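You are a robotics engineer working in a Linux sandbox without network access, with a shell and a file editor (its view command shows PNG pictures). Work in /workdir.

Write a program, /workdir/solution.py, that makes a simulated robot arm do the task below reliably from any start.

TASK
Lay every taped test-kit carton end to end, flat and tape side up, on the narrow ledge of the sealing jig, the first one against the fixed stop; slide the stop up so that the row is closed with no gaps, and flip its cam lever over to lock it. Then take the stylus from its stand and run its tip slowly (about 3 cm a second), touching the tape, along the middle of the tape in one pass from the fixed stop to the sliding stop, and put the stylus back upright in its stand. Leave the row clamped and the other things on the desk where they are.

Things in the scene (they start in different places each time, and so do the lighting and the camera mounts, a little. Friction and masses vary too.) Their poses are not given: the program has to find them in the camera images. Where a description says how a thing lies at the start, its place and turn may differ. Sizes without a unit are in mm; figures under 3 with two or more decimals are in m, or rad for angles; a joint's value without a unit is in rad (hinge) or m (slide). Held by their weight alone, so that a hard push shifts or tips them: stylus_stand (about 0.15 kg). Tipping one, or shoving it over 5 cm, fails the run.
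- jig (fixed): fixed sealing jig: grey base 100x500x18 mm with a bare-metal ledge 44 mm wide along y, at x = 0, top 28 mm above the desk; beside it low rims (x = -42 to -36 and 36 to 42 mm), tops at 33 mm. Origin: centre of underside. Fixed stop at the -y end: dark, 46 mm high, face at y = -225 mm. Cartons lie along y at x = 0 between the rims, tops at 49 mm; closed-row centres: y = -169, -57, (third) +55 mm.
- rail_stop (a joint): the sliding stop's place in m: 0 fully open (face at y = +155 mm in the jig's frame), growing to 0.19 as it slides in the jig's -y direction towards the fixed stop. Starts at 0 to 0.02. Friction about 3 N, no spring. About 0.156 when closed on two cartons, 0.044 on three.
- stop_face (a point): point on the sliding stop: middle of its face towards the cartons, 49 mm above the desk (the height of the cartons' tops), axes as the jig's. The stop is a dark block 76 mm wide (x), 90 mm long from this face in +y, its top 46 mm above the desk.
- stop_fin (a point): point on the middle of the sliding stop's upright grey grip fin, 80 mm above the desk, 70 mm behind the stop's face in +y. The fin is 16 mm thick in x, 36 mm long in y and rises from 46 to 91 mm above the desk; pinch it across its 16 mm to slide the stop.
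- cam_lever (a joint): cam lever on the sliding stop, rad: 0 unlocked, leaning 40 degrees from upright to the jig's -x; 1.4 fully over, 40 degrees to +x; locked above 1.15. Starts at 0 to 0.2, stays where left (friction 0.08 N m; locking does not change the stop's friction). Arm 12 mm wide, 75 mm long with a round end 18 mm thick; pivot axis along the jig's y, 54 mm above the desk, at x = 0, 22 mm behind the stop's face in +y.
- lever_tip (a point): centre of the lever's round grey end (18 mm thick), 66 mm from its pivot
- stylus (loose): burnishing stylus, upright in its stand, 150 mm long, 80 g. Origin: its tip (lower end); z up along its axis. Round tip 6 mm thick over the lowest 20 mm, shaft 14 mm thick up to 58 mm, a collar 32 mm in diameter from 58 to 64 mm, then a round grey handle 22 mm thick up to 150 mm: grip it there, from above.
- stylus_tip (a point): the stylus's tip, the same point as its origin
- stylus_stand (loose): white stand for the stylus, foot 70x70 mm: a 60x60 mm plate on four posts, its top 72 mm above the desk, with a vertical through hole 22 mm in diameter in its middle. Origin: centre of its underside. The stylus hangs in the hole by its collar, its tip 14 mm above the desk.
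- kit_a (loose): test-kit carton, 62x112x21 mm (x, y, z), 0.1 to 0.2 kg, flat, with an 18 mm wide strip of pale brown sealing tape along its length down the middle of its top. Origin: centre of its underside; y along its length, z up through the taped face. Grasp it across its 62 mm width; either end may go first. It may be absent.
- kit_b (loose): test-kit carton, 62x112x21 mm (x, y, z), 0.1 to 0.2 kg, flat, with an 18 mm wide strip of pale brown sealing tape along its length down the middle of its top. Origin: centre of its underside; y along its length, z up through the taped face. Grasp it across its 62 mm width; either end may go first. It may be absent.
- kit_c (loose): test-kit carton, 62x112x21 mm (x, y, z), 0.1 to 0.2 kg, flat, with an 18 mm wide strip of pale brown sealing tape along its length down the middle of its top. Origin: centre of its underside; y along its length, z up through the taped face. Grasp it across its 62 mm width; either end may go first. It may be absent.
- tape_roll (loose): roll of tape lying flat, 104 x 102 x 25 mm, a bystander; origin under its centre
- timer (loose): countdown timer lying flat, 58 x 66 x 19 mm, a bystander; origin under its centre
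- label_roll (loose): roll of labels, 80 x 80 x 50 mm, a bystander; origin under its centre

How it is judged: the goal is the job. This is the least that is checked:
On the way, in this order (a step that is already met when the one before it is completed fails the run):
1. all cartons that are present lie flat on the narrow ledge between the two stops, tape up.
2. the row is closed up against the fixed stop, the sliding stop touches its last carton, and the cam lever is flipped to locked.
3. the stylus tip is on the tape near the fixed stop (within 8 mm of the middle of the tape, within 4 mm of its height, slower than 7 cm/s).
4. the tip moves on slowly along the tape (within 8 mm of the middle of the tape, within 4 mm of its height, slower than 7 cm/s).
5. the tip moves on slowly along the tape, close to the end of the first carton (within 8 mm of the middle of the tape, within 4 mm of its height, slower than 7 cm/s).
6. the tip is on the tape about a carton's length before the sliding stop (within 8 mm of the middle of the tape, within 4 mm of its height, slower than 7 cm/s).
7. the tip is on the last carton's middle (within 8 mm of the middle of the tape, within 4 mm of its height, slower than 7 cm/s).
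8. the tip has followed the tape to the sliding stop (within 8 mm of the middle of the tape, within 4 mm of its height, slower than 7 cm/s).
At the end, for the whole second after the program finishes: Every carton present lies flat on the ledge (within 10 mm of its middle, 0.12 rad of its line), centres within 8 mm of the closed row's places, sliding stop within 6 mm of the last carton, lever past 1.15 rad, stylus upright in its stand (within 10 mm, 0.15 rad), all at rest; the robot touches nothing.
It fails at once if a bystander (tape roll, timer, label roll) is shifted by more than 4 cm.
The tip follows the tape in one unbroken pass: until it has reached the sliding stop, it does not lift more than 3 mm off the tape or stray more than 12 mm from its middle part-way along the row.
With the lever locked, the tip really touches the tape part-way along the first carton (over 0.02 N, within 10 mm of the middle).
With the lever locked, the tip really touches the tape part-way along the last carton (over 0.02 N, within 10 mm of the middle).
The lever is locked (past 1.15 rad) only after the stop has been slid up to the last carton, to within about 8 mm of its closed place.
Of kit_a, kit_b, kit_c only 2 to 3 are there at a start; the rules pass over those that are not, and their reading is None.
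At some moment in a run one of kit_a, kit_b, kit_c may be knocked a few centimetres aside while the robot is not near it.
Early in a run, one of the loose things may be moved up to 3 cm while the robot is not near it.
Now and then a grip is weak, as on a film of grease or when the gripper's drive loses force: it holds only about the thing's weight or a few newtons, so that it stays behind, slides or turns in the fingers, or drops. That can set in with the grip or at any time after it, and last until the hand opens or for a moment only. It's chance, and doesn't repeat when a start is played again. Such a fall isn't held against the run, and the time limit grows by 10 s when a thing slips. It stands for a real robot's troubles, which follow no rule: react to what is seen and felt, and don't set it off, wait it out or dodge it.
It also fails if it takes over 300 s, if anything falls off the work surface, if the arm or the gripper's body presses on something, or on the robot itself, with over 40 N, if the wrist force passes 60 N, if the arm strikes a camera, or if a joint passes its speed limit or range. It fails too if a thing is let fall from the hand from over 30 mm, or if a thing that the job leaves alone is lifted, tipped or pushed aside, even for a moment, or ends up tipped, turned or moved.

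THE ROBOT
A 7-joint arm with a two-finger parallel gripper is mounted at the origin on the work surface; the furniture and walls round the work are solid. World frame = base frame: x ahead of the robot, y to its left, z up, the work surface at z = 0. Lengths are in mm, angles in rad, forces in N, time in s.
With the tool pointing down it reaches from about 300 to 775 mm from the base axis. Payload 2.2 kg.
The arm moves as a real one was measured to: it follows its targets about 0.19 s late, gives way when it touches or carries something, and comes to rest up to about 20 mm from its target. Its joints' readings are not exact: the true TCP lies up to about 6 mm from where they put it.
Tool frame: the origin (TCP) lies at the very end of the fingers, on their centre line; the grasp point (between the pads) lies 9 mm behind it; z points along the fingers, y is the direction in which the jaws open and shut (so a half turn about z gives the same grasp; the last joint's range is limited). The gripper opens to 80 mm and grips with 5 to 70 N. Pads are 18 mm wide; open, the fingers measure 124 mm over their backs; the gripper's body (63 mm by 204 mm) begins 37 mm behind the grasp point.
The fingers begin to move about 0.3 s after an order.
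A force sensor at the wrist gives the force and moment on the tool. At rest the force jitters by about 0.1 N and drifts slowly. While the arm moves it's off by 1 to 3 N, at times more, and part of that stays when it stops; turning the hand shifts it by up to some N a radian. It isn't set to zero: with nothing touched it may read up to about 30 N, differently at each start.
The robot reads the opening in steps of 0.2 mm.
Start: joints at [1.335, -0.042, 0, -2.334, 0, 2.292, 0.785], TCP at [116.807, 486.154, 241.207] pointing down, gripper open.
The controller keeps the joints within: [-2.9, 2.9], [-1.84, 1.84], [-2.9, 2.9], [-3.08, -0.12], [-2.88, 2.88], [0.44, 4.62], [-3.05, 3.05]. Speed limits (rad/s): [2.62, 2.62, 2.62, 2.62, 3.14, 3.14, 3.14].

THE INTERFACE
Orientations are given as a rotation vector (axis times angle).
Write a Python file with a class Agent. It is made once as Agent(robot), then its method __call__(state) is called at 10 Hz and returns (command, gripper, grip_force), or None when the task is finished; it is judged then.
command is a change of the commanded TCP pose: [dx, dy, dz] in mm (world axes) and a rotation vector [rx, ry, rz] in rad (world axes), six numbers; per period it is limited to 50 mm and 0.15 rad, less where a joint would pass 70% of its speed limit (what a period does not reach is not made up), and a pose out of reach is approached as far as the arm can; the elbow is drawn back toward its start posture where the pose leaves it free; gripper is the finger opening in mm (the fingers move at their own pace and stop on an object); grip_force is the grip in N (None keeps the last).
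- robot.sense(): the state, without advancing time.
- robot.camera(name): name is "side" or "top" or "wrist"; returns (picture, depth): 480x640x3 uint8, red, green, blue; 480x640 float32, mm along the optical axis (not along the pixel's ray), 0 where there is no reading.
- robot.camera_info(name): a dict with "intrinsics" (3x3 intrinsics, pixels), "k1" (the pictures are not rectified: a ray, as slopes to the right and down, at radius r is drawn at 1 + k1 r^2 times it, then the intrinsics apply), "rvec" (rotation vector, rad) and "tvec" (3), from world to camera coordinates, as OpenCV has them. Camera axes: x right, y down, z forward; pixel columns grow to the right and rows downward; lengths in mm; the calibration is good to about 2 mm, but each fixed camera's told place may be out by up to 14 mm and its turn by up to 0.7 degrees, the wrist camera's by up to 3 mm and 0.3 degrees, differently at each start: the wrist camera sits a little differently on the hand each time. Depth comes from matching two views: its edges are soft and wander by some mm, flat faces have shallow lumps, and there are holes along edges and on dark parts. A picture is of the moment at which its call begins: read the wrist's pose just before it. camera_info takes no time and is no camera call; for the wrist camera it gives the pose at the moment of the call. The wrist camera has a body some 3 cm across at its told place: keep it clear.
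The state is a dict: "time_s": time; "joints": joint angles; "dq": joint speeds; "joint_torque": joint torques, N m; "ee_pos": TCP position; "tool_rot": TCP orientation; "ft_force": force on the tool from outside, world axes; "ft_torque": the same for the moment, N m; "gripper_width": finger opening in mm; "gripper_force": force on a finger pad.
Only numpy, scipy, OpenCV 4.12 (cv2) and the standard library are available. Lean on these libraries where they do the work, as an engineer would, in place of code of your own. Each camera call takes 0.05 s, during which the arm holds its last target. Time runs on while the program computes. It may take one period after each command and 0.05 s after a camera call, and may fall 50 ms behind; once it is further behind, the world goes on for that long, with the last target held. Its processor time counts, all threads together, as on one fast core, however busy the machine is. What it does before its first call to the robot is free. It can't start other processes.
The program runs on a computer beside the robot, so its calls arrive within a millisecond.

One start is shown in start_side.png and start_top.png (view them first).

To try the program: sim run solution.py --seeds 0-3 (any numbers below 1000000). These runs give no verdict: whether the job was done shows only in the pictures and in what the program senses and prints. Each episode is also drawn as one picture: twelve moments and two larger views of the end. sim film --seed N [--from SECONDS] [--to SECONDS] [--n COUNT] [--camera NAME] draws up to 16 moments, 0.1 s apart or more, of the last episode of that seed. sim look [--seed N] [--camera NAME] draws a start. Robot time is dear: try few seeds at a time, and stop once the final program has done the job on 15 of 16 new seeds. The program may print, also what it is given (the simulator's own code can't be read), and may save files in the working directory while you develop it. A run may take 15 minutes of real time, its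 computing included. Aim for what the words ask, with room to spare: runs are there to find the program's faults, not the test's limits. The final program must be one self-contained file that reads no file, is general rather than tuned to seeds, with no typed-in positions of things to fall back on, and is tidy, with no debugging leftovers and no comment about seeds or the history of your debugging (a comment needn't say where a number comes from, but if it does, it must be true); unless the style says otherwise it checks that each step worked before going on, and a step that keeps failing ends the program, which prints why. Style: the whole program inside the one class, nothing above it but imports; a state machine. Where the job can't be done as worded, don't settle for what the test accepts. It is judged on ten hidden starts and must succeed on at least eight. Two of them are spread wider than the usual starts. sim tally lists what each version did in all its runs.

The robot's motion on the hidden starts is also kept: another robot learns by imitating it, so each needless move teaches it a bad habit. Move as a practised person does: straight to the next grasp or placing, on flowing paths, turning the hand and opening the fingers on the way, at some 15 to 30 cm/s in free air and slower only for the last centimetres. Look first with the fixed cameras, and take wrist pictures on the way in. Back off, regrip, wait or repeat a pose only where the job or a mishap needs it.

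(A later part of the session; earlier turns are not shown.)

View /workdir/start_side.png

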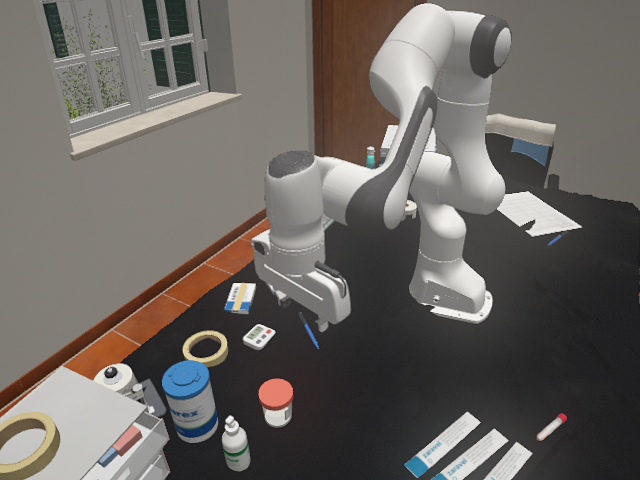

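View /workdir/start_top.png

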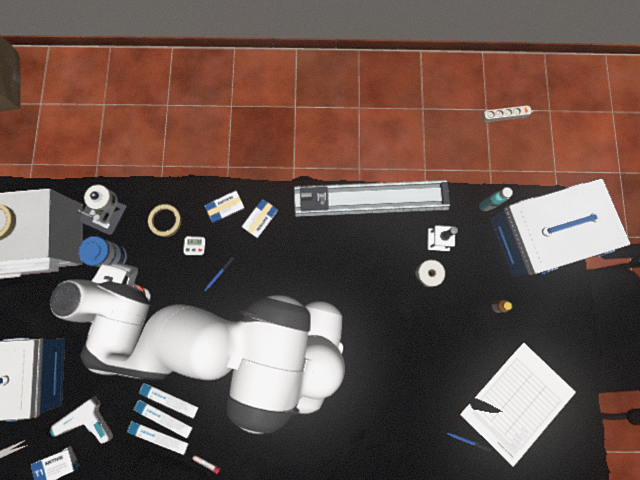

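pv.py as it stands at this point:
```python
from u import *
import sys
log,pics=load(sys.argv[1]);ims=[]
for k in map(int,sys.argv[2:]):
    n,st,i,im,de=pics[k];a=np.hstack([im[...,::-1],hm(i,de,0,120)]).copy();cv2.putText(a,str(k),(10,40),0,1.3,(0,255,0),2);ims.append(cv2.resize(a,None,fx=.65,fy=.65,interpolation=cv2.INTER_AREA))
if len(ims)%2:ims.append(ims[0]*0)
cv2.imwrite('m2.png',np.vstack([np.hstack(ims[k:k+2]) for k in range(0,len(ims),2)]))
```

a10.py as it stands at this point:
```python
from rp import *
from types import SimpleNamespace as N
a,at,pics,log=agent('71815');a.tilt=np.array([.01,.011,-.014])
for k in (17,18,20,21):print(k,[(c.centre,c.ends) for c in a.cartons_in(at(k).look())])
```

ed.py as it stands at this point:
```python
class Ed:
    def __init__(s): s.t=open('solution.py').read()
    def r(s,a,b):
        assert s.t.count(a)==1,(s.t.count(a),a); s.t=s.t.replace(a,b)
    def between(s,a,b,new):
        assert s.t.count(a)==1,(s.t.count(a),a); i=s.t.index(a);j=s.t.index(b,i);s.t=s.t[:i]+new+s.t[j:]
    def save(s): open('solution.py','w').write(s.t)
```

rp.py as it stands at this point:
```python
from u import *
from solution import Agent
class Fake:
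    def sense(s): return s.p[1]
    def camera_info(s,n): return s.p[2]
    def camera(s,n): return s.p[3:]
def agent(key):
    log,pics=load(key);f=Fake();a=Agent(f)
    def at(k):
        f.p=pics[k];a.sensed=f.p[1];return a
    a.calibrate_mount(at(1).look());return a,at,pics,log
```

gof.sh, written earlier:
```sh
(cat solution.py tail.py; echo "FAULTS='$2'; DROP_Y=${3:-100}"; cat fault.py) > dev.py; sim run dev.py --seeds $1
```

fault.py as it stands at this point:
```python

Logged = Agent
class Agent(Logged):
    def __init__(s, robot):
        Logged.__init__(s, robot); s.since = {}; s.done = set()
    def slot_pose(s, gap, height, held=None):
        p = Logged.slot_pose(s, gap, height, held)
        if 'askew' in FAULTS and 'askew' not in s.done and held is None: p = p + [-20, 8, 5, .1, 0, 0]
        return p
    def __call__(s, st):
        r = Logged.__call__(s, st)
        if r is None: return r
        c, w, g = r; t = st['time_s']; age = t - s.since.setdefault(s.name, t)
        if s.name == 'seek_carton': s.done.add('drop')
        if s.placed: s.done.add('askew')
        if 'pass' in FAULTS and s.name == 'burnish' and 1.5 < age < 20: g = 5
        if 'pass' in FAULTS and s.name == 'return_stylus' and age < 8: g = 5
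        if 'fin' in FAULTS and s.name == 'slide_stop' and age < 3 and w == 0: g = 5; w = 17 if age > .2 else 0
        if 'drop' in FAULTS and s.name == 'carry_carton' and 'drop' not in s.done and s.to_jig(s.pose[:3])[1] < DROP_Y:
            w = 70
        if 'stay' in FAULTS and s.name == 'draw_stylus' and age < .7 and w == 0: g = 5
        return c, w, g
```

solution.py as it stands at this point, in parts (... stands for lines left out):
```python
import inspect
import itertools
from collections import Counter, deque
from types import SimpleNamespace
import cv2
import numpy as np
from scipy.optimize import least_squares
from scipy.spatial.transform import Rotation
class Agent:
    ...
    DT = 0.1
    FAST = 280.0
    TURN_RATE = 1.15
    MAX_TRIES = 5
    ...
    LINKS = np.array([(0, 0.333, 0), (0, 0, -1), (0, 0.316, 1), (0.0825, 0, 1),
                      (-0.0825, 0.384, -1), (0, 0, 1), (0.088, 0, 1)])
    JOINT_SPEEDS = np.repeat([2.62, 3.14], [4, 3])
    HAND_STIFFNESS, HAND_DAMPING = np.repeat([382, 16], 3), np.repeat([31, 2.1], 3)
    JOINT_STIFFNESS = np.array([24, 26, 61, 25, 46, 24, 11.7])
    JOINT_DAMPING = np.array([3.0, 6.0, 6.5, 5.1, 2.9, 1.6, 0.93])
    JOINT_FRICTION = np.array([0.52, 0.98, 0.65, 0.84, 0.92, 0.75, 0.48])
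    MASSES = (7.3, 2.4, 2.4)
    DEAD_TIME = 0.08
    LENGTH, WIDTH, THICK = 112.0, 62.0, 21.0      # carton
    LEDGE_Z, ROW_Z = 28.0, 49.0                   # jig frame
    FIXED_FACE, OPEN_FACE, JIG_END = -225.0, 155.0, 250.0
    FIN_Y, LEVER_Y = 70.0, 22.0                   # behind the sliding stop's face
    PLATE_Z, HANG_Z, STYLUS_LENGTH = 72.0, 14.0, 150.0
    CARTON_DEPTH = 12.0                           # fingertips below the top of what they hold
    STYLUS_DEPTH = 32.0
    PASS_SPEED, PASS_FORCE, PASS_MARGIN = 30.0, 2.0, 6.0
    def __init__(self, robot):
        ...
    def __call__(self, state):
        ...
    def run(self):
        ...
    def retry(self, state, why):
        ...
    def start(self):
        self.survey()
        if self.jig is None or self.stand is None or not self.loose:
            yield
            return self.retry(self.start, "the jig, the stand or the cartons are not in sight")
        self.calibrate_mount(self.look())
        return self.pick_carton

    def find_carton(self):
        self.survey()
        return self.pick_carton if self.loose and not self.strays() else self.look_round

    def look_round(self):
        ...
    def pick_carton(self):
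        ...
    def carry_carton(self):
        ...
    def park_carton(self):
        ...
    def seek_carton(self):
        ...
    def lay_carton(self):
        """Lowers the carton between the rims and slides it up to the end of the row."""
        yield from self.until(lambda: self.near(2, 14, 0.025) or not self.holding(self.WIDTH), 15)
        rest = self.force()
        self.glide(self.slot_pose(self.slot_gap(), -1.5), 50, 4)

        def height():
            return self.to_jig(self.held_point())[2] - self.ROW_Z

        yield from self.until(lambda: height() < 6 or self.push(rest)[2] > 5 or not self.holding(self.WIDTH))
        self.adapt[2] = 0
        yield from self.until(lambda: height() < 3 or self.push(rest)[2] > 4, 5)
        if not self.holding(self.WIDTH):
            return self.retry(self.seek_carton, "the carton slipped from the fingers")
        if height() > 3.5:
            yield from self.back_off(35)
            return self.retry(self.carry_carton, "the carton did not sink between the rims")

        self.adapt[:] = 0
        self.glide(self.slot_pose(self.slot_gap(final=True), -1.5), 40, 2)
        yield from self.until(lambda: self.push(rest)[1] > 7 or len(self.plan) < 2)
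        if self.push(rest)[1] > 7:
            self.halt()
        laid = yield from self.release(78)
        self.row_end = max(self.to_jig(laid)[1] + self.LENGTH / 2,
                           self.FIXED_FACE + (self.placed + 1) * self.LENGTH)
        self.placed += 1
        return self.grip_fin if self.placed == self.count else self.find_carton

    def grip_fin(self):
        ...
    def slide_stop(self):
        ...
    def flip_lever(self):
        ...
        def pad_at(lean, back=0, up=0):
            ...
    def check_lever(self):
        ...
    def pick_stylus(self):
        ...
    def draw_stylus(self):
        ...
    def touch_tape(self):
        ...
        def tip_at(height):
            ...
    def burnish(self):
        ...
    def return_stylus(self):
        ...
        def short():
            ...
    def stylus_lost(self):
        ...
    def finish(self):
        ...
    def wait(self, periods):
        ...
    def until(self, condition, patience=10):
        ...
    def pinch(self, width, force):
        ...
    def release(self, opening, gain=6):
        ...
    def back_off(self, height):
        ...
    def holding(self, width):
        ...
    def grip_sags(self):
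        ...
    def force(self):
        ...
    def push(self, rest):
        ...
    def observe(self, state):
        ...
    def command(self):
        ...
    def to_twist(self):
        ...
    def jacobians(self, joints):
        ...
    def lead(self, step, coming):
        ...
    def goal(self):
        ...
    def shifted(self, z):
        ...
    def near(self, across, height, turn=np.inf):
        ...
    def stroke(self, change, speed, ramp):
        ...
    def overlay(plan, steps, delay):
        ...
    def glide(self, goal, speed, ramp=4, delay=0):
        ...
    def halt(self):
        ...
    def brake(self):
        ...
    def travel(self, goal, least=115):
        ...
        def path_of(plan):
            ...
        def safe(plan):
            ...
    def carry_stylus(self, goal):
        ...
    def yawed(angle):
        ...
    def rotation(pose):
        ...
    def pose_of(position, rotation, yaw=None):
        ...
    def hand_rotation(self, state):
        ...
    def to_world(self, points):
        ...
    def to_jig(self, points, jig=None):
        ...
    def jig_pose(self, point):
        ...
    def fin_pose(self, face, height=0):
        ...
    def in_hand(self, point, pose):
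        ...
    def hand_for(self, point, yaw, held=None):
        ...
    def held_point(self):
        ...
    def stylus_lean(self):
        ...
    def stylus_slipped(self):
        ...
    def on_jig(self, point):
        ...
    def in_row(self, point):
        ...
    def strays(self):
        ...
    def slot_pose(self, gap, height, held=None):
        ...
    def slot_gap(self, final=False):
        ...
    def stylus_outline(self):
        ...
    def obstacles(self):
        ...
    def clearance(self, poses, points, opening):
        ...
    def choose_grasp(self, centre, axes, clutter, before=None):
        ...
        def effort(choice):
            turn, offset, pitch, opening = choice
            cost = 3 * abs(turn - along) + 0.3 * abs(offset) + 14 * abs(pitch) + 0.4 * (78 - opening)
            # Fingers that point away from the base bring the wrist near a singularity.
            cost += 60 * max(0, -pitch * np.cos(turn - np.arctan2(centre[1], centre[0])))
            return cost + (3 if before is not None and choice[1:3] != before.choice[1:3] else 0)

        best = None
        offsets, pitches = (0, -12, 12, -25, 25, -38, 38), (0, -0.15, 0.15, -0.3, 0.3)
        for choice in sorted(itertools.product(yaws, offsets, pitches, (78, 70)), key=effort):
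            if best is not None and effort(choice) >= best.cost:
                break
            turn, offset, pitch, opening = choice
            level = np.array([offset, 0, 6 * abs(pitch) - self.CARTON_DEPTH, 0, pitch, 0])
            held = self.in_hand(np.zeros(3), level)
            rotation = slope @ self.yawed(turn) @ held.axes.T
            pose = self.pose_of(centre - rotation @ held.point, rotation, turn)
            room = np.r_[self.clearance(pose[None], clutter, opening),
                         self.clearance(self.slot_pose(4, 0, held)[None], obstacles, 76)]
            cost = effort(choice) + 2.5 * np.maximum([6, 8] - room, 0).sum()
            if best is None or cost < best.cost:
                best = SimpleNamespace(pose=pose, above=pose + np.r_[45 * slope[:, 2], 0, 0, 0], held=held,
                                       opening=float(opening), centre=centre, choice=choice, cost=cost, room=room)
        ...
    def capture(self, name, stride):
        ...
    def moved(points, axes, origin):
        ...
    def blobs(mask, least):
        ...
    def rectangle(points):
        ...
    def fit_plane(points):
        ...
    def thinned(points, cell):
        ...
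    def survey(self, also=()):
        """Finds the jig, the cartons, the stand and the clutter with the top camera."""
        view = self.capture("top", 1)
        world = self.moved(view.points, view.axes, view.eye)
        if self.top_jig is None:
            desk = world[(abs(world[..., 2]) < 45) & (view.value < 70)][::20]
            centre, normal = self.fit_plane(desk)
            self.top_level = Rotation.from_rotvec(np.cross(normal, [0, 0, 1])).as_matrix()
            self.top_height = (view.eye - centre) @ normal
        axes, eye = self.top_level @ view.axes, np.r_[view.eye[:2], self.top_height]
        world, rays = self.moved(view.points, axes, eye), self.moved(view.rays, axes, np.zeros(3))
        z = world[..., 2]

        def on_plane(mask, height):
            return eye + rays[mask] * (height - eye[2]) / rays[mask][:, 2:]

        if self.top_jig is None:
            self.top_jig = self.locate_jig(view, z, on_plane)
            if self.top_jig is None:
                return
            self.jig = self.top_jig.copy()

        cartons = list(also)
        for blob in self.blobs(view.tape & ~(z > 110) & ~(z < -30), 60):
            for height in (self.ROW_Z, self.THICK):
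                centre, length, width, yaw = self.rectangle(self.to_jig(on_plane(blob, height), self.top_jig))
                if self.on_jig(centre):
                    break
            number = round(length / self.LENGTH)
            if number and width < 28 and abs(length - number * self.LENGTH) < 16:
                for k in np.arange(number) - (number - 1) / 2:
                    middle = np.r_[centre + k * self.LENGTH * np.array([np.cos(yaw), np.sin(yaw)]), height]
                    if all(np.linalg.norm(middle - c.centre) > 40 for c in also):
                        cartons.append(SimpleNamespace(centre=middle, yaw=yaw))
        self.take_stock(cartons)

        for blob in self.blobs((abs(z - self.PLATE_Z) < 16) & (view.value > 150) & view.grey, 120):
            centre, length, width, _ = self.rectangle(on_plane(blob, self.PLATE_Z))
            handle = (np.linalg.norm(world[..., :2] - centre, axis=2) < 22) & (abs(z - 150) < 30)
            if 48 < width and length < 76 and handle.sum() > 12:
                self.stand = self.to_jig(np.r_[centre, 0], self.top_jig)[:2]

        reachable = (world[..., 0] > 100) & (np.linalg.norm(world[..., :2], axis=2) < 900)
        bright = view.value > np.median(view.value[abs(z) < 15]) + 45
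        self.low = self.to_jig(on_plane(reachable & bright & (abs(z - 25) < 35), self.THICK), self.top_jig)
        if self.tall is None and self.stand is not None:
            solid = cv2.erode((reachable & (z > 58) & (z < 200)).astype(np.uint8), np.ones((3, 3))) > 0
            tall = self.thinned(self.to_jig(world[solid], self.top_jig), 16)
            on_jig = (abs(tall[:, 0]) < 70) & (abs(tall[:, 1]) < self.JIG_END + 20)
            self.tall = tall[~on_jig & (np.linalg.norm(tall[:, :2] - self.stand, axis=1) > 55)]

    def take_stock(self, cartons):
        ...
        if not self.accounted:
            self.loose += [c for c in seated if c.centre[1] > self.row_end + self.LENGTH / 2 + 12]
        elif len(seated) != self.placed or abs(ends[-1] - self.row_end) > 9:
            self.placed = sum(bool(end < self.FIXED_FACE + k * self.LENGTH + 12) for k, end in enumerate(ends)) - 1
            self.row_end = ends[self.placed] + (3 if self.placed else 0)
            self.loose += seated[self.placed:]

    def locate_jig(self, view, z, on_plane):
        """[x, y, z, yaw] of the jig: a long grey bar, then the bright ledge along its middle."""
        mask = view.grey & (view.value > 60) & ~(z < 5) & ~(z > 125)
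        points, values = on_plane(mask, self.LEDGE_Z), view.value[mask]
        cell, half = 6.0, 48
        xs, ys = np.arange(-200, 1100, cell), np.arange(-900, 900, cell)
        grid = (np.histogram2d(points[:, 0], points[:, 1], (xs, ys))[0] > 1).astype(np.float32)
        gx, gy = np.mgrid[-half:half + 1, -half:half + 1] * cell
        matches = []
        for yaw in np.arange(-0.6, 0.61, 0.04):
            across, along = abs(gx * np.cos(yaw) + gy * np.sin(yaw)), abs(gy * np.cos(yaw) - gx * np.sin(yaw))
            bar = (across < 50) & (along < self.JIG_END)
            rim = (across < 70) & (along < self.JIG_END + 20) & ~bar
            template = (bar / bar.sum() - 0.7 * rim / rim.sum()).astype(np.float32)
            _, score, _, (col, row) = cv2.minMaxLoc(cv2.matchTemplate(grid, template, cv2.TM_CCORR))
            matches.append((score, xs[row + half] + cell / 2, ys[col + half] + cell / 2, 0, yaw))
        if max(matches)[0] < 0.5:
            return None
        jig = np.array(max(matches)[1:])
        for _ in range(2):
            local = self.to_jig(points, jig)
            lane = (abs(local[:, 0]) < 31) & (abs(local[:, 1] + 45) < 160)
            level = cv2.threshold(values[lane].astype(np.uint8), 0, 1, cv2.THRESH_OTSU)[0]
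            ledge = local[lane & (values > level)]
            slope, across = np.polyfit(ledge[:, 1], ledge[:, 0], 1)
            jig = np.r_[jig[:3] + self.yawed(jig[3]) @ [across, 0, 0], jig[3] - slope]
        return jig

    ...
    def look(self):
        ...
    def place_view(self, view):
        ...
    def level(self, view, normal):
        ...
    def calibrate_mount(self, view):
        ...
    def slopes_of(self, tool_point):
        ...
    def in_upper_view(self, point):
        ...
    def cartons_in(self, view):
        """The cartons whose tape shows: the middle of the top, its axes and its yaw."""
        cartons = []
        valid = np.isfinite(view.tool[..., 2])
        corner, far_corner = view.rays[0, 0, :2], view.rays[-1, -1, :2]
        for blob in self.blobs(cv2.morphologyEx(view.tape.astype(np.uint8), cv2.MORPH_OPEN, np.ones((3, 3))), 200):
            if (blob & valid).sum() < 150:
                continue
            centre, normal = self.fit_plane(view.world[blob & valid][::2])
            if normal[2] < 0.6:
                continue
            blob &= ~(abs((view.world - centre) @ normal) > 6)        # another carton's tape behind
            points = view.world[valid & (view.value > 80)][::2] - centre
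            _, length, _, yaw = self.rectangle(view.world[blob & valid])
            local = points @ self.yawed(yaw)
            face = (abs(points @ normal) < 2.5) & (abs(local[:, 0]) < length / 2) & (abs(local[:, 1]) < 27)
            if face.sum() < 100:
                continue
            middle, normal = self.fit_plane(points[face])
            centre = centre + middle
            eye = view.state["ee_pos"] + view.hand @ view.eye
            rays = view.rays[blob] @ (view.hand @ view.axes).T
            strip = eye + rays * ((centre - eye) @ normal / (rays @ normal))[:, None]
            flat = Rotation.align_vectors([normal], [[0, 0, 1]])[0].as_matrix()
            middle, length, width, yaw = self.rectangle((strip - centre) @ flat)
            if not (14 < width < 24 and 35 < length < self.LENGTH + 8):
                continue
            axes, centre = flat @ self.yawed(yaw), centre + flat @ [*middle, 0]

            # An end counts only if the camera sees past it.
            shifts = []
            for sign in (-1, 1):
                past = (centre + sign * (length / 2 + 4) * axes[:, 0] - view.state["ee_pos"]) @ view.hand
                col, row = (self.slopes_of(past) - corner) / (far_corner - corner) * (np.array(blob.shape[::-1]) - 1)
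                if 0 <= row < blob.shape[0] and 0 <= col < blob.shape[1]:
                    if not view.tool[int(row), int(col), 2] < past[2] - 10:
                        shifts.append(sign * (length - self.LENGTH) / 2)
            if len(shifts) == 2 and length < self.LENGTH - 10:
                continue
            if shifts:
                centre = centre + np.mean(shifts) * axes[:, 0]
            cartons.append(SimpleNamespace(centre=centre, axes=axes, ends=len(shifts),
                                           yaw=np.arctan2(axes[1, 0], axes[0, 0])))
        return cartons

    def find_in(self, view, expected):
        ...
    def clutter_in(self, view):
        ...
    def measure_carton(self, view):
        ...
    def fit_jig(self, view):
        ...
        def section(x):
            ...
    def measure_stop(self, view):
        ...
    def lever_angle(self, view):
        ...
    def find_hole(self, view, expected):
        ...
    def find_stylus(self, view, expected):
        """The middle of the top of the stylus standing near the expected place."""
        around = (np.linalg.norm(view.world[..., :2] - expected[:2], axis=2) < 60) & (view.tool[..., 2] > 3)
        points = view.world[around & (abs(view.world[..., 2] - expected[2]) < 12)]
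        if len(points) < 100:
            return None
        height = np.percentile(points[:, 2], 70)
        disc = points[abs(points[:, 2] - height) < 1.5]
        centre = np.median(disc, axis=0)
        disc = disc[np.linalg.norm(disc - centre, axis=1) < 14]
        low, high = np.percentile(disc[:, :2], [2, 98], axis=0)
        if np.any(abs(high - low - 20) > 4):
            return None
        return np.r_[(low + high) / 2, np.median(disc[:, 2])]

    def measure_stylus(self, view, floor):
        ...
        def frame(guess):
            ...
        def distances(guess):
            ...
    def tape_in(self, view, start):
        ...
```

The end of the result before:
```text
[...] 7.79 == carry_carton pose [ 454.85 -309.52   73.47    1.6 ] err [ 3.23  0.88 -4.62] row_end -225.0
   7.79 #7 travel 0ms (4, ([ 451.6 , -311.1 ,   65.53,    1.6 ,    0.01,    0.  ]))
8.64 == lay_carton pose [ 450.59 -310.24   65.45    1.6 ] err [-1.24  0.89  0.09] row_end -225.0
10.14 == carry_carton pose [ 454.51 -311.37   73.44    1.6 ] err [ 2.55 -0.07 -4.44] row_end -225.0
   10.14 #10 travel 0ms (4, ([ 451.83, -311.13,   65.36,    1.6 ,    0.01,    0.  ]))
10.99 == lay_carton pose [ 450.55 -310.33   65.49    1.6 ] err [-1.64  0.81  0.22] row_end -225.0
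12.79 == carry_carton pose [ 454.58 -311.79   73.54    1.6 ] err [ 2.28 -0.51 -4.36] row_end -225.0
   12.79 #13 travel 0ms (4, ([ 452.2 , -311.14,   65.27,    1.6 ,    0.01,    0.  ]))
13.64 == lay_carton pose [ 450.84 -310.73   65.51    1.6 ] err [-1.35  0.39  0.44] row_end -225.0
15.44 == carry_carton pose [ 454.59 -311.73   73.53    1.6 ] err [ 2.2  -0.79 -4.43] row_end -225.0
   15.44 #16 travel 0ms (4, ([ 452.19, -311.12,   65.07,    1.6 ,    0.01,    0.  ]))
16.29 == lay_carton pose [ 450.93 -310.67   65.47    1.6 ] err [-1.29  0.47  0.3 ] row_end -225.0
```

```bash
cd /workdir; python3 pv.py 71815 20 21; cat >> a10.py <<'E'
rect=a.rectangle
def sp(p):r=rect(p);print('  rect',r);return r
a.rectangle=sp
a.cartons_in(at(21).look())
E
python3 a10.py
```

View /workdir/m2.png

```text
17 [(array([421.623, 151.776,  21.896]), 1)]
18 [(array([421.966, 151.967,  21.991]), 1)]
20 [(array([423.133, 150.69 ,  47.301]), 1)]
21 []
```

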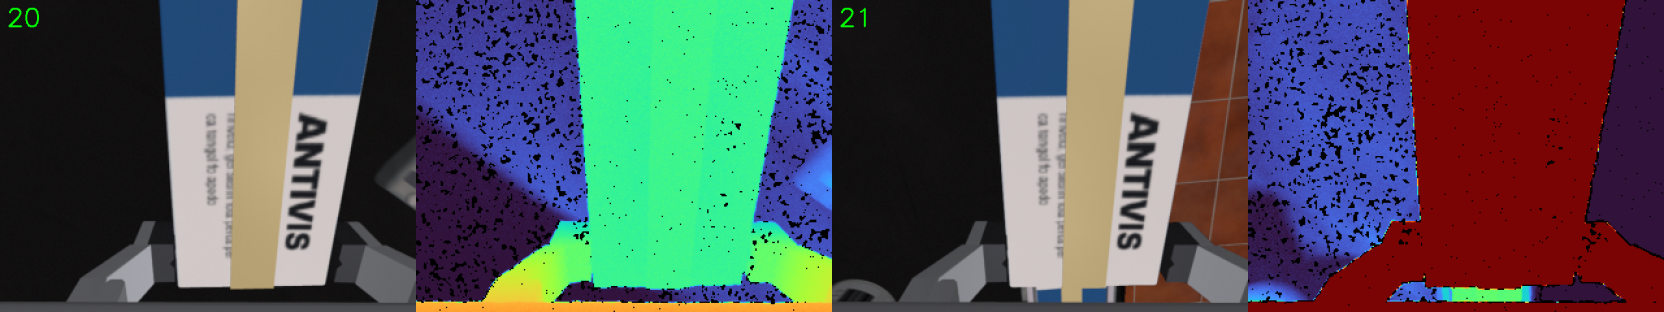

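```bash
cd /workdir; python3 - <<'E'
from ed import *
e=Ed()
e.r("""            centre, normal = self.fit_plane(view.world[blob & valid][::2])
""","""            points = view.world[blob & valid][::2]
            centre, normal = self.fit_plane(points[abs(points[:, 2] - np.percentile(points[:, 2], 60)) < 10])
""")
e.r("""            return cost + (3 if""","""            # A carton that sticks out under the camera would hide the jig before it is measured.
            if offset < -12 and not self.jig_seen:
                cost += 25
            return cost + (3 if""")
e.save()
s=open('fault.py').read()
a=s.index("    def slot_pose");b=s.index("    def __call__")
s=s[:a]+'''        real = s.lay_carton
        def lay():
            if 'askew' not in FAULTS or 'askew' in s.done: return (yield from real())
            s.done.add('askew'); p = s.slot_pose(5, 8) + [-22, 6, 0, .12, 0, 0]
            s.glide(p + [0, 0, 14, 0, 0, 0], 60); s.glide(p, 40, 3, 6); yield from s.until(lambda: False, 3)
            yield from s.release(78); s.placed += 1; s.row_end += 112
            return s.find_carton
        s.lay_carton = lay
'''+s[b:].replace("        if s.placed: s.done.add('askew')\n","")
open('fault.py','w').write(s)
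E
python3 a10.py | head -4; sh gof.sh 21 askew,stay; k=$(ls -t d/ev_* | head -1); grep  "==\|survey\|travel" $k | cut -c1-210
```

```text
17 [(array([421.623, 151.776,  21.896]), 1)]
18 [(array([421.966, 151.967,  21.991]), 1)]
20 [(array([423.132, 150.69 ,  47.301]), 1)]
21 [(array([ 477.153, -110.558,  140.771]), 0)]
seed 21: ran (74.63 s, 0.12 s of it while the program computed)
  peaks (forces smoothed over 0.04 s; joint_speed as a share of its limit): {'wrist_N': 13.69, 'joint_speed': 0.38}
  printed:
    14.0 s: a carton on the jig is out of place; trying again.
    50.2 s: the stylus is slipping; trying again.
    Done: 3 cartons clamped and burnished.
    key 75394
seed 21 drawn, picture: /workdir/pics/film_15_21.png
1 run
0.00 == start pose [116.7  485.79 238.3    1.33] err [0. 0. 0.] row_end -225.0
   0.00 #0 survey 143ms ([(([-60.63, 330.78,  21.  ]), (2.77)), (([-100.01,  482.87,   21.  ]), (1.5)), (([-221.2 ,  514.68,   21.  ]), (1.8))], True, 0, -225.0, ([-128.63, -116.73]), 3)
0.00 == pick_carton pose [116.7  485.79 238.3    1.33] err [0. 0. 0.] row_end -225.0
   0.00 #1 travel 4ms (15, ([293.86, 363.  ,  54.  ,   1.74,   0.  ,   0.  ]))
   2.88 #4 survey 72ms ([(([-60.6 , 330.86,  21.  ]), (2.77)), (([-99.83, 482.69,  21.  ]), (1.49))], True, 0, -225.0, ([-128.6 , -115.42]), 3)
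2.88 == carry_carton pose [296.41 365.11   9.85   1.76] err [ 0.46  0.81 -0.49] row_end -225.0
   2.88 #4 travel 39ms (37, ([ 472.37, -318.8 ,   59.  ,    1.5 ,    0.  ,    0.  ]))
8.68 == find_carton pose [ 448.99 -329.85   46.77    1.62] err [ 0.63 -0.13 -0.03] row_end -113.0
   8.68 #9 survey 62ms ([(([-60.58, 330.93,  21.  ]), (2.77)), (([-99.82, 482.84,  21.  ]), (1.49))], False, 1, -113.0, ([-128.6 , -115.42]), 3)
8.68 == pick_carton pose [ 448.99 -329.85   46.77    1.62] err [ 0.63 -0.13 -0.03] row_end -113.0
   8.68 #9 travel 31ms (35, ([416.25, 316.78,  56.1 ,   1.42,  -0.  ,  -0.  ]))
   13.53 #12 survey 54ms ([(([ -19.49, -157.52,   49.  ]), (1.66)), (([-56.01, 328.78,  21.  ]), (2.76))], True, 0, -225.0, ([-128.1 , -117.44]), 3)
13.97 == pick_carton pose [416.12 321.86   9.53   1.44] err [ 0.53 -0.47 -0.74] row_end -225.0
   13.97 #12 travel 27ms (33, ([ 451.34, -327.64,   84.1 ,    1.59,    0.  ,    0.  ]))
   18.38 #15 survey 48ms ([(([-60.52, 331.09,  21.  ]), (2.77)), (([-98.98, 482.58,  21.  ]), (1.51))], True, 0, -225.0, ([-128.1 , -117.44]), 3)
18.38 == carry_carton pose [ 448.9  -330.13   41.88    1.62] err [ 0.58  0.45 -0.52] row_end -225.0
   18.38 #15 travel 3ms (11, ([ 470.33, -335.47,   61.1 ,    1.5 ,    0.  ,    0.  ]))
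19.48 == lay_carton pose [ 467.8  -334.67   70.72    1.5 ] err [-2.89  0.59 10.29] row_end -225.0
21.07 == find_carton pose [ 471.51 -341.08   38.67    1.5 ] err [1.29 0.83 1.74] row_end -113.0
   21.07 #19 survey 48ms ([(([-60.63, 330.79,  21.  ]), (2.77)), (([-98.89, 482.57,  21.  ]), (1.52))], False, 1, -113.0, ([-128.1 , -117.44]), 3)
21.07 == pick_carton pose [ 471.51 -341.08   38.67    1.5 ] err [1.29 0.83 1.74] row_end -113.0
   21.07 #19 travel 31ms (35, ([417.42, 316.42,  55.73,   1.44,   0.  ,   0.  ]))
   25.93 #22 survey 64ms ([(([-53.72, 328.43,  21.  ]), (2.8))], True, 1, -113.0, ([-128.82, -115.77]), 3)
25.93 == carry_carton pose [417.21 321.77   9.58   1.43] err [ 0.37 -0.55 -0.66] row_end -113.0
   25.93 #22 travel 23ms (28, ([ 478.51, -223.77,   60.73,    1.5 ,   -0.  ,   -0.  ]))
28.82 == lay_carton pose [ 478.17 -226.27   61.32    1.49] err [-0.72 -0.97  1.01] row_end -113.0
30.12 == find_carton pose [ 479.85 -230.39   38.36    1.5 ] err [1.44 1.56 1.55] row_end -1.0
   30.12 #26 survey 54ms ([(([-60.6 , 330.86,  21.  ]), (2.77))], False, 2, -1.0, ([-128.82, -115.77]), 3)
30.12 == pick_carton pose [ 479.85 -230.39   38.36    1.5 ] err [1.44 1.56 1.55] row_end -1.0
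   30.12 #26 travel 15ms (23, ([445.62, 162.39,  56.75,   2.7 ,  -0.15,  -0.  ]))
   33.77 #29 survey 71ms ([], True, 2, -1.0, ([-128.3 , -117.42]), 3)
33.77 == carry_carton pose [445.4  165.91  10.23   2.7 ] err [ 0.06  0.24 -0.54] row_end -1.0
   33.77 #29 travel 30ms (24, ([ 486.87, -112.09,   61.75,    1.5 ,   -0.15,    0.  ]))
36.17 == lay_carton pose [ 486.7  -112.8    70.06    1.5 ] err [-0.    0.23  9.15] row_end -1.0
37.48 == grip_fin pose [ 487.89 -117.85   38.94    1.49] err [1.65 1.82 1.53] row_end 111.2
   37.48 #32 travel 10ms (15, ([497.73,  45.54, 104.38,   1.5 ,  -0.  ,   0.  ]))
   40.38 #35 survey 68ms ([], True, 3, (111.1690124425852), ([-130.2 , -116.07]), 3)
40.38 == slide_stop pose [499.38  52.28  73.57   1.5 ] err [ 0.39  0.91 -1.05] row_end 111.2
41.73 == flip_lever pose [496.71  14.33  73.57   1.5 ] err [0. 0. 0.] row_end 111.2
46.08 == check_lever pose [564.32 -45.96 118.54   1.5 ] err [ 10.42  -2.29 -32.76] row_end 111.2
46.08 == pick_stylus pose [564.32 -45.96 118.54   1.5 ] err [ 10.42  -2.29 -32.76] row_end 111.2
   46.08 #37 travel 15ms (22, ([ 344.99, -278.51,  187.62,    1.5 ,    0.  ,    0.  ]))
50.02 == draw_stylus pose [ 344.26 -280.17  132.75    1.5 ] err [-0.14  0.45 -0.49] row_end 111.2
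50.23 == return_stylus pose [ 344.67 -279.97  133.38    1.5 ] err [ 0.28  0.66 -8.86] row_end 111.2
50.77 == pick_stylus pose [ 344.47 -280.29  134.99    1.5 ] err [-0.19 -0.32  1.62] row_end 111.2
   50.77 #40 travel 0ms (7, ([ 344.99, -278.51,  187.62,    1.5 ,    0.  ,    0.  ]))
53.08 == draw_stylus pose [ 343.98 -279.63  132.7     1.5 ] err [-0.49  0.37 -0.5 ] row_end 111.2
54.17 == touch_tape pose [ 345.04 -279.49  196.62    1.5 ] err [  0.56   0.51 -14.58] row_end 111.2
56.52 == burnish pose [ 466.21 -388.86  167.65    1.5 ] err [0.01 0.43 1.45] row_end 111.2
68.28 == return_stylus pose [492.03 -63.1  167.16   1.5 ] err [0. 0. 0.] row_end 111.2
72.47 == finish pose [ 344.48 -280.66  132.55    1.5 ] err [ 0.19 -0.18 -0.73] row_end 111.2
```

```bash
cd /workdir; python3 - <<'E'
from ed import *
e=Ed()
e.r("""            centre, normal = self.fit_plane(points[abs(points[:, 2] - np.percentile(points[:, 2], 60)) < 10])
""","""            points = points[abs(points[:, 2] - np.percentile(points[:, 2], 60)) < 10]
            if len(points) < 40:
                continue
            centre, normal = self.fit_plane(points)
""")
e.r("""        height = np.percentile(points[:, 2], 70)
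        disc = points[abs(points[:, 2] - height) < 1.5]
        centre = np.median(disc, axis=0)
        disc = disc[np.linalg.norm(disc - centre, axis=1) < 14]
""","""        disc = points[abs(points[:, 2] - np.percentile(points[:, 2], 70, method="nearest")) < 1.5]
        disc = disc[np.linalg.norm(disc - np.median(disc, axis=0), axis=1) < 14]
        if len(disc) < 50:
            return None
""")
e.between("        for blob in self.blobs((abs(z - self.PLATE_Z)","        reachable =","        self.locate_stand(view, world, on_plane)\n\n")
e.r("        self.take_stock(cartons)\n\n","        self.take_stock(cartons)\n")
e.r("    def locate_jig(self",'''    def locate_stand(self, view, world, on_plane):
        """Finds the stand as a thin tall handle with a white plate round it."""
        white = on_plane((abs(world[..., 2] - self.PLATE_Z) < 16) & (view.value > 140) & view.grey, self.PLATE_Z)
        for blob in self.blobs((abs(world[..., 2] - 150) < 35) & (world[..., 0] > 100), 15):
            axis = np.median(world[blob], axis=0)[:2]
            plate = white[np.linalg.norm(white[:, :2] - axis, axis=1) < 47]
            if blob.sum() < 250 and len(plate) > 150:
                centre, length, width, _ = self.rectangle(plate)
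                whole = 50 < width and length < 72
                if whole or self.stand is None:
                    self.stand = self.to_jig(np.r_[centre if whole else axis, 0], self.top_jig)[:2]

    def locate_jig(self''')
e.r("        return self.grip_fin if self.placed == self.count else self.find_carton\n","        return self.find_carton\n")
e.r("""        self.survey()
        return self.pick_carton if self.loose and not self.strays() else self.look_round""","""        self.survey()
        if self.loose and not self.strays():
            return self.pick_carton
        return self.grip_fin if self.placed == self.count and not self.loose else self.look_round""")
e.r(", cost=cost, room=room)",", cost=cost)")
e.save()
s=open('tail.py').read().replace("r.room, ","")
open('tail.py','w').write(s)
E
rm -f d/run_68653.pkl; cat > a11.py <<'E'
from rp import *
import glob
for f in glob.glob('d/run_*'):
    key=f[6:-4];a,at,pics,log=agent(key);a.pose=log[0]['pose'];o=[]
    for k,p in enumerate(pics):
        if p[0]=='top':at(k).survey();o.append(a.stand.round())
    print(key,a.count,*o)
E
python3 a11.py; awk 'length>120' solution.py; sed -n 1,480p solution.py
```

```text
71820 3 [-181. -182.] [-180. -183.] [-180. -183.] [-181. -182.] [-179. -179.] [-179. -181.] [-180. -181.] [-179. -183.]
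71815 3 [-113. -251.] [-113. -253.] [-114. -252.] [-113. -252.] [-113. -253.] [-113. -253.] [-114. -253.] [-113. -251.] [-114. -252.] [-113. -251.] [-113. -252.]
75394 3 [-129. -117.] [-129. -115.] [-129. -115.] [-128. -117.] [-128. -117.] [-128. -117.] [-129. -116.] [-129. -116.] [-128. -117.] [-130. -116.]
71793 3 [-192. -111.] [-192. -112.] [-192. -112.] [-193. -114.] [-193. -114.] [-191. -114.]
69166 3 [-134.  -92.] [-134.  -93.] [-134.  -93.] [-134.  -92.] [-134.  -92.] [-134.  -91.] [-134.  -91.] [-133.  -91.]
74996 3 [-130. -226.] [-131. -227.] [-132. -225.] [-130. -226.] [-130. -225.] [-129. -225.]
68273 2 [-120. -163.] [-121. -162.] [-121. -162.] [-121. -161.] [-121. -161.] [-122. -162.] [-121. -162.] [-121. -162.]
72649 2 [-119.  -73.] [-121.  -73.] [-121.  -73.] [-120.  -71.]
import inspect
import itertools
from collections import Counter, deque
from types import SimpleNamespace

import cv2
import numpy as np
from scipy.optimize import least_squares
from scipy.spatial.transform import Rotation


class Agent:
    """Lays the cartons in the jig, clamps the row and burnishes its tape.

    A state machine: each state is a method that yields once per control period that it
    takes and returns the next state. Units are mm, rad, N and s. A pose is [x, y, z, yaw, pitch,
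    roll]; zero angles point the fingers down with the wrist camera on the +x side.
    """

    DT = 0.1
    FAST = 280.0
    TURN_RATE = 1.15
    MAX_TRIES = 5

    # The arm in SI units: its links (offset, length, twist in quarter turns) and a
    # spring-damper model fitted to its recorded motion.
    LINKS = np.array([(0, 0.333, 0), (0, 0, -1), (0, 0.316, 1), (0.0825, 0, 1),
                      (-0.0825, 0.384, -1), (0, 0, 1), (0.088, 0, 1)])
    JOINT_SPEEDS = np.repeat([2.62, 3.14], [4, 3])
    HAND_STIFFNESS, HAND_DAMPING = np.repeat([382, 16], 3), np.repeat([31, 2.1], 3)
    JOINT_STIFFNESS = np.array([24, 26, 61, 25, 46, 24, 11.7])
    JOINT_DAMPING = np.array([3.0, 6.0, 6.5, 5.1, 2.9, 1.6, 0.93])
    JOINT_FRICTION = np.array([0.52, 0.98, 0.65, 0.84, 0.92, 0.75, 0.48])
    MASSES = (7.3, 2.4, 2.4)
    DEAD_TIME = 0.08

    LENGTH, WIDTH, THICK = 112.0, 62.0, 21.0      # carton
    LEDGE_Z, ROW_Z = 28.0, 49.0                   # jig frame
    FIXED_FACE, OPEN_FACE, JIG_END = -225.0, 155.0, 250.0
    FIN_Y, LEVER_Y = 70.0, 22.0                   # behind the sliding stop's face
    PLATE_Z, HANG_Z, STYLUS_LENGTH = 72.0, 14.0, 150.0

    CARTON_DEPTH = 12.0                           # fingertips below the top of what they hold
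    STYLUS_DEPTH = 32.0
    PASS_SPEED, PASS_FORCE, PASS_MARGIN = 30.0, 2.0, 6.0

    def __init__(self, robot):
        self.robot = robot
        self.machine = self.run()
        self.tries = Counter()
        self.rays = {}
        # Motion
        self.sensed = self.pose = self.ref = self.sent = None
        self.plan = np.zeros((0, 6))
        self.bias = np.zeros(6)
        self.adapt = np.ones(6)
        self.miss = np.zeros(6)
        self.rubbing = np.zeros(7)
        self.history = deque(maxlen=6)
        self.misses = deque(maxlen=4)
        self.forces = deque(maxlen=3)
        self.free_force = None
        self.opening, self.grip = 80.0, 35.0
        # Calibration
        self.mount = np.zeros(3)                  # wrist camera's seat, tool frame
        self.tilt = np.zeros(3)                   # the turn of the hand that the joints do not report
        self.lens = self.top_level = self.top_height = None
        # Scene; what the top camera finds is kept in the jig's frame
        self.jig = self.top_jig = None
        self.jig_seen = self.end_seen = False
        self.doubt = np.diag([20, 0.007, 0.015]) ** 2   # of the jig's x and yaw and the hand's yaw
        self.faces = [self.OPEN_FACE - 20, self.OPEN_FACE]   # where the sliding stop may be
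        self.loose = []
        self.accounted = False
        self.low = self.tall = self.stand = self.hole = None
        # Progress
        self.count = self.placed = 0
        self.row_end = self.FIXED_FACE
        self.held = self.grasp = self.free_spot = self.parking = None
        self.tape = self.tip_rest = None
        self.lever = 0.0
        self.burnished = False

    def __call__(self, state):
        self.observe(state)
        try:
            next(self.machine)
        except StopIteration:
            return None
        return self.command(), self.opening, self.grip

    # ------------------------------------------------------------------ states

    def run(self):
        state = self.start
        while state is not None:
            self.adapt[:] = 1
            result = state()
            state = (yield from result) if inspect.isgenerator(result) else result

    def retry(self, state, why):
        """The state that mends a failed step, or the end if the step keeps failing."""
        self.tries[why] += 1
        if self.tries[why] >= self.MAX_TRIES:
            print(f"Giving up: {why} ({self.tries[why]} times).")
            return None
        print(f"{self.sensed['time_s']:.1f} s: {why}; trying again.")
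        return state

    def start(self):
        self.survey()
        if self.jig is None or self.stand is None or not self.loose:
            yield
            return self.retry(self.start, "the jig, the stand or the cartons are not in sight")
        self.calibrate_mount(self.look())
        return self.pick_carton

    def find_carton(self):
        self.survey()
        if self.loose and not self.strays():
            return self.pick_carton
        return self.grip_fin if self.placed == self.count and not self.loose else self.look_round

    def look_round(self):
        """Moves the arm out of the top camera's way until every carton is in sight."""
        for point in ([-60, 400, 170], [-100, -60, 220]):
            if not self.accounted:
                self.travel(self.jig_pose(point))
                while len(self.plan) and not self.accounted:
                    yield from self.wait(4)
                    self.survey()
                self.brake()
        if self.loose:
            return self.pick_carton
        if self.accounted:
            return self.grip_fin
        return self.retry(self.look_round, "a carton is missing or is not lying tape up")

    def pick_carton(self):
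        clutter = np.vstack([self.to_world(self.low), self.obstacles()])
        options = [self.choose_grasp(self.to_world(c.centre), self.yawed(c.yaw + self.jig[3]), clutter)
                   for c in self.strays()[:1] or self.loose]
        grasp = min(options, key=lambda g: g.cost + 0.01 * np.linalg.norm(g.pose[:2] - self.pose[:2]))
        self.opening = max(grasp.opening, self.opening)
        self.travel(grasp.above)

        sightings = 0
        for limits in ((60, 95, 0.4), (20, 40, 0.1), (8, 20, 0.1)):
            yield from self.until(lambda: self.near(*limits))
            view = self.look()
            carton = self.find_in(view, grasp.centre)
            if carton is not None:
                if not self.jig_seen and not sightings:
                    self.jig[:2] += carton.centre[:2] - grasp.centre[:2]
                clutter = np.vstack([self.clutter_in(view), self.obstacles()])
                grasp = self.choose_grasp(carton.centre, carton.axes, clutter, grasp)
                self.opening = grasp.opening
                self.glide(grasp.above, 120, 3)
                sightings += 1
                if sightings == 2:
                    break
            yield
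        if not sightings:
            return self.retry(self.find_carton, "the carton is not where it was seen")

        yield from self.until(lambda: self.near(3, 30, 0.04))
        rest = self.force()
        self.glide(grasp.pose, 110, 4)
        yield from self.until(lambda: self.near(2.5, 6) or self.push(rest)[2] > 9, 8)
        if not self.near(5, 7):
            yield from self.back_off(60)
            return self.retry(self.find_carton, "the fingers did not get round the carton")
        if not (yield from self.pinch(self.WIDTH, 35)):
            yield from self.release(78)
            yield from self.back_off(60)
            return self.retry(self.find_carton, "the fingers missed the carton")
        self.grasp, self.held = grasp, grasp.held
        if self.free_spot is None:
            self.free_spot = grasp.centre
        self.survey()
        if not self.strays():
            return self.carry_carton
        if not self.on_jig(self.to_jig(grasp.centre)):
            yield from self.release(78)
            return self.retry(self.pick_carton, "a carton on the jig is out of place")
        if self.strays()[0].centre[1] > self.row_end + 1.5 * self.LENGTH + 12:
            return self.carry_carton
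        self.parking = self.hand_for(self.free_spot, grasp.pose[3])
        return self.park_carton

    def carry_carton(self):
        """Carries the carton to its place, measuring it and the jig on the way."""
        self.travel(self.slot_pose(self.slot_gap(), 22))
        lifted = self.pose[2] + 25
        jig_end = np.array([0, self.JIG_END, self.LEDGE_Z])
        pictures = [lambda: self.pose[2] > lifted,
                    lambda: self.near(25, 70, 0.1),
                    lambda: self.near(5, 25, 0.05)]
        while pictures:
            if not self.holding(self.WIDTH):
                return self.retry(self.seek_carton, "the carton slipped from the fingers")
            due = pictures[0]() or not len(self.plan)
            if due or (not self.end_seen and self.in_upper_view(self.to_world(jig_end))):
                view = self.look()
                self.fit_jig(view)
                if self.measure_carton(view):
                    self.glide(self.slot_pose(self.slot_gap(), 22), 100, 4)
                elif due:
                    self.parking = (self.grasp.pose if len(pictures) == 3 else
                                    self.slot_pose(self.slot_gap(), 0, self.grasp.held))
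                    return self.retry(self.park_carton, "the carton has turned in the fingers")
                if due:
                    pictures.pop(0)
            yield
        return self.lay_carton

    def park_carton(self):
        """Sets the carton down by feel, to be picked up afresh."""
        self.brake()
        self.travel(self.parking + [0, 0, 45, 0, 0, 0])
        yield from self.until(lambda: self.near(4, 15) or not self.holding(self.WIDTH))
        if self.holding(self.WIDTH):
            rest = self.force()
            self.glide(self.parking - [0, 0, 4, 0, 0, 0], 60)
            yield from self.until(lambda: self.push(rest)[2] > 7, 2)
            self.halt()
            yield from self.release(78)
        return self.seek_carton

    def seek_carton(self):
        """Opens the hand, rises and looks for a carton that was left or dropped."""
        self.brake()
        self.held, self.opening = None, 78.0
        self.glide(self.shifted(z=max(0, 105 - self.goal()[2])), 150)
        yield from self.until(lambda: self.near(10, 10) and self.sensed["gripper_width"] > 70)
        below = [SimpleNamespace(centre=self.to_jig(c.centre), yaw=c.yaw - self.jig[3])
                 for c in self.cartons_in(self.look()) if c.ends and not self.in_row(self.to_jig(c.centre))]
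        self.survey(also=below)
        return self.pick_carton if self.loose and any(c is b for c in self.loose for b in below) else self.look_round

    def lay_carton(self):
        """Lowers the carton between the rims and slides it up to the end of the row."""
        yield from self.until(lambda: self.near(2, 14, 0.025) or not self.holding(self.WIDTH), 15)
        rest = self.force()
        self.glide(self.slot_pose(self.slot_gap(), -1.5), 50, 4)

        def height():
            return self.to_jig(self.held_point())[2] - self.ROW_Z

        yield from self.until(lambda: height() < 6 or self.push(rest)[2] > 5 or not self.holding(self.WIDTH))
        self.adapt[2] = 0
        yield from self.until(lambda: height() < 3 or self.push(rest)[2] > 4, 5)
        if not self.holding(self.WIDTH):
            return self.retry(self.seek_carton, "the carton slipped from the fingers")
        if height() > 3.5:
            yield from self.back_off(35)
            return self.retry(self.carry_carton, "the carton did not sink between the rims")

        self.adapt[:] = 0
        self.glide(self.slot_pose(self.slot_gap(final=True), -1.5), 40, 2)
        yield from self.until(lambda: self.push(rest)[1] > 7 or len(self.plan) < 2)
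        if self.push(rest)[1] > 7:
            self.halt()
        laid = yield from self.release(78)
        self.row_end = max(self.to_jig(laid)[1] + self.LENGTH / 2,
                           self.FIXED_FACE + (self.placed + 1) * self.LENGTH)
        self.placed += 1
        return self.find_carton

    def grip_fin(self):
        face = np.mean(self.faces)
        self.travel(self.fin_pose(face, 30))
        yield from self.until(lambda: self.pose[2] > 80)
        self.opening = 44.0
        found = False
        for limits in ((45, 60), (8, 25)):
            yield from self.until(lambda: self.near(*limits))
            view = self.look()
            self.fit_jig(view)
            if self.measure_stop(view):
                found = True
                self.glide(self.fin_pose(self.faces[0], 30), 100, 3)
            yield
        if not found:
            yield from self.back_off(50)
            return self.retry(self.grip_fin, "the sliding stop's fin is not in sight")
        yield from self.until(lambda: self.near(4, 25))
        self.glide(self.fin_pose(self.faces[0]), 100, 3)
        yield from self.until(lambda: self.near(3, 9), 8)
        if not (yield from self.pinch(16, 40)):
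            yield from self.release(44)
            return self.retry(self.grip_fin, "the fingers missed the fin")
        self.survey()
        if self.loose:
            yield from self.release(44)
            return self.retry(self.find_carton, "a carton is not in the row")
        return self.slide_stop

    def slide_stop(self):
        """Slides the stop until the row pushes back."""
        closed = self.FIXED_FACE + self.count * self.LENGTH
        rest = self.force()
        self.adapt[:] = 0
        self.glide(self.fin_pose(closed + 3), 140, 4)
        self.glide(self.fin_pose(closed - 25), 30, 2, max(0, len(self.plan) - 3))
        yield from self.until(lambda: self.push(rest)[1] > 13 or not self.holding(16), 3)
        firm = self.push(rest)[1] > 9
        self.halt()
        self.faces = [self.to_jig(self.pose[:3])[1] - self.FIN_Y]
        seen = self.measure_stop(self.look())
        if seen and firm and abs(self.faces[0] - closed - 3) < 4:
            self.faces = [closed]
            return self.flip_lever
        yield from self.release(44)
        return self.retry(self.grip_fin, "the stop did not close the row")

    def flip_lever(self):
        """Rolls the lever's knob over its arc with the pad of one open finger."""
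        def pad_at(lean, back=0, up=0):
            x, z = 66 * np.sin(lean) - 9 - back, 54 + 66 * np.cos(lean) - 9 + 6 * lean + up
            return self.jig_pose([x + 40, self.faces[0] + self.LEVER_Y, z])

        first = self.lever - 0.7
        beside = pad_at(first, back=7)
        if self.holding(16):
            yield from self.release(80, 14)
            clear = beside + np.r_[self.yawed(self.jig[3]) @ [0, 45, 0], 0, 0, 0]
            self.glide(clear, 80, 3)
            self.glide(beside, 120, 4, 3)
        else:
            self.glide(np.r_[beside[:2], 145, beside[3:]], 150)
            self.glide(beside, 80, 4, len(self.plan))
        yield from self.until(lambda: self.near(4, 4), 8)
        rest = self.force()
        shares = np.cumsum(self.stroke(np.ones(6), 1.7, 6)[:, 0])
        arc = [pad_at(first + (0.72 - first) * share, back=7 * (1 - share) ** 4) for share in shares]
        self.plan = self.overlay(self.plan, np.diff([self.goal()] + arc, axis=0), 0)
        self.glide(pad_at(0.72, back=-6), 20, 2, len(self.plan) - 2)
        self.adapt[:3] = 0
        yield from self.until(lambda: self.push(rest)[0] < (-5 if len(self.plan) < 7 else -15), 2)
        self.halt()
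        self.adapt[:] = 1
        self.glide(pad_at(0.7, back=12, up=50), 200, 3)
        yield from self.until(lambda: self.pose[2] > 116)
        return self.check_lever

    def check_lever(self):
        angle = self.lever_angle(self.look())
        if angle is not None and angle > 1.25:
            return self.pick_stylus
        if angle is None:
            self.glide(self.jig_pose([0, self.faces[0] + self.LEVER_Y, 170]), 150)
            yield from self.until(lambda: self.near(5, 5))
            return self.retry(self.check_lever, "the lever is not in sight")
        self.lever = max(0, angle)
        yield from self.until(lambda: self.near(10, 10))
        return self.retry(self.flip_lever, "the lever is not over")

    def pick_stylus(self):
        top = self.to_world([*self.stand, self.HANG_Z + self.STYLUS_LENGTH])
        yaw = self.jig[3] + np.pi / 2
        self.travel(np.r_[top + [0, 0, 22], yaw, 0, 0], 205)
        self.opening = 50.0
        found = False
        for limits in ((60, 60), (6, 14), (3, 5)):
            yield from self.until(lambda: self.near(*limits) and self.sensed["gripper_width"] > 40)
            view = self.look()
            if self.find_hole(view, top):
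                top = self.hole + [0, 0, self.HANG_Z + self.STYLUS_LENGTH - self.PLATE_Z]
            seen = self.find_stylus(view, top)
            top = top if seen is None else seen
            self.glide(np.r_[top + [0, 0, 22], yaw, 0, 0], 100, 3)
            found = found or seen is not None
            if seen is not None and self.near(8, 16):
                break
            yield
        if not found:
            self.travel(self.jig_pose([0, 200, 220]))
            yield from self.until(lambda: self.near(30, 30))
            self.survey()
            return self.retry(self.pick_stylus, "the stylus is not standing in its stand")
        if self.hole is None:
            self.hole = top - [0, 0, self.HANG_Z + self.STYLUS_LENGTH - self.PLATE_Z]
        yield from self.until(lambda: self.near(4, 20))
        self.glide(np.r_[top - [0, 0, self.STYLUS_DEPTH], yaw, 0, 0], 110, 4)
        yield from self.until(lambda: self.near(1.2, 3), 12)
        if not self.near(4, 6):
            yield from self.back_off(50)
            return self.retry(self.pick_stylus, "the fingers did not get round the stylus")
        if not (yield from self.pinch(22, 70)):
            yield from self.release(50)
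            return self.retry(self.pick_stylus, "the fingers missed the stylus")
        self.held = self.in_hand(top - [0, 0, self.STYLUS_LENGTH], self.pose)
        return self.draw_stylus

    def draw_stylus(self):
        """Draws the stylus straight up out of its stand."""
        self.glide(self.shifted(z=12), 30, 2)
        self.glide(self.shifted(z=66), 110, 4, 4)
        yield from self.wait(2)
        yield from self.until(lambda: self.near(20, 16) or self.grip_sags())
        if self.grip_sags():
            self.brake()
        if not self.measure_stylus(self.look(), self.hole[2]):
            return self.stylus_lost
        if self.stylus_slipped():
            return self.retry(self.return_stylus, "the stylus is slipping")
        return self.return_stylus if self.burnished else self.touch_tape

    def touch_tape(self):
        """Brings the tip down on the tape beside the fixed stop."""
        yaw = self.jig[3] + np.pi / 2
        spot = np.array([0, self.FIXED_FACE + self.PASS_MARGIN, self.ROW_Z])

        def tip_at(height):
            return self.hand_for(self.to_world(spot + [0, 0, height]), yaw)

        self.carry_stylus(tip_at(12))
        for limits in ((35, 40), (5, 12)):
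            yield from self.until(lambda: self.near(*limits) or not self.holding(22))
            view = self.look()
            if not self.measure_stylus(view, self.to_world(spot)[2]):
                return self.stylus_lost
            if self.stylus_slipped():
                self.brake()
                return self.retry(self.return_stylus, "the stylus is slipping")
            tape = self.tape_in(view, spot[1] + 10)
            if tape is not None:
                spot[[0, 2]] = tape
            self.glide(tip_at(12), 80, 3)
            yield
        yield from self.until(lambda: self.near(2, 6), 10)
        rest = self.force()
        self.glide(tip_at(3), 35, 2)
        self.glide(tip_at(-10), 14, 1, len(self.plan) - 1)
        yield from self.until(lambda: self.to_jig(self.held_point())[2] < spot[2] + 3)
        self.adapt[2] = 0
        yield from self.until(lambda: self.push(rest)[2] > 1.5
                              and self.to_jig(self.held_point())[2] < spot[2] + 2, 3)
        self.plan = self.plan[:0]
        # A hand that sinks on without meeting a force has the stylus sliding up in it.
        if self.push(rest)[2] < 1.0 or self.to_jig(self.held_point())[2] < spot[2] - 3:
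            return self.retry(self.return_stylus, "the tip did not press on the tape")
        self.tape, self.tip_rest = spot, rest
        return self.burnish

    def burnish(self):
        """Runs the tip along the tape, steering by the camera and pressing by feel."""
        line, end = self.tape, self.faces[0] - self.PASS_MARGIN
        offset = np.clip(self.to_jig(self.held_point())[2] - line[2], -1, 1)
        speed, off_tape, floor = 0.0, 0, -np.inf
        self.adapt[2] = 0
        for tick in itertools.count(1):
            if not self.holding(22):
                return self.stylus_lost
            tip = self.to_jig(self.held_point())
            if tick % 8 == 0 or (tick % 2 == 0 and abs(tip[2] - line[2] - offset) > 1.2):
                view = self.look()
                self.measure_stylus(view, self.to_world(line)[2])
                tip = self.to_jig(self.held_point())
                tape = self.tape_in(view, min(tip[1], end - 45))
                if tape is not None:
                    line[[0, 2]] = tape
            height = tip[2] - line[2] - offset
            if tip[1] > end - 1.5:
                break
            off_tape = off_tape + 1 if height > 4 or abs(tip[0] - line[0]) > 11 else 0
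            if off_tape > 4 or self.stylus_lean() > 0.75 or tick > 250:
                return self.retry(self.return_stylus, "the tip left the tape")

            # The hand may sink only slowly: a stylus that turns in the fingers then trails
            # along the tape instead of being pressed flat.
            floor = max(floor - 0.06, self.pose[2] - 1.5)
            lift = 0.25 * (self.push(self.tip_rest)[2] - self.PASS_FORCE)
            if height > 1:
                lift = min(lift, 0) - 0.5 * (height - 1)
            elif self.pose[2] < floor:
                lift = max(lift, 0)
            self.ref[2] += np.clip(lift, -1.5, 1)
```

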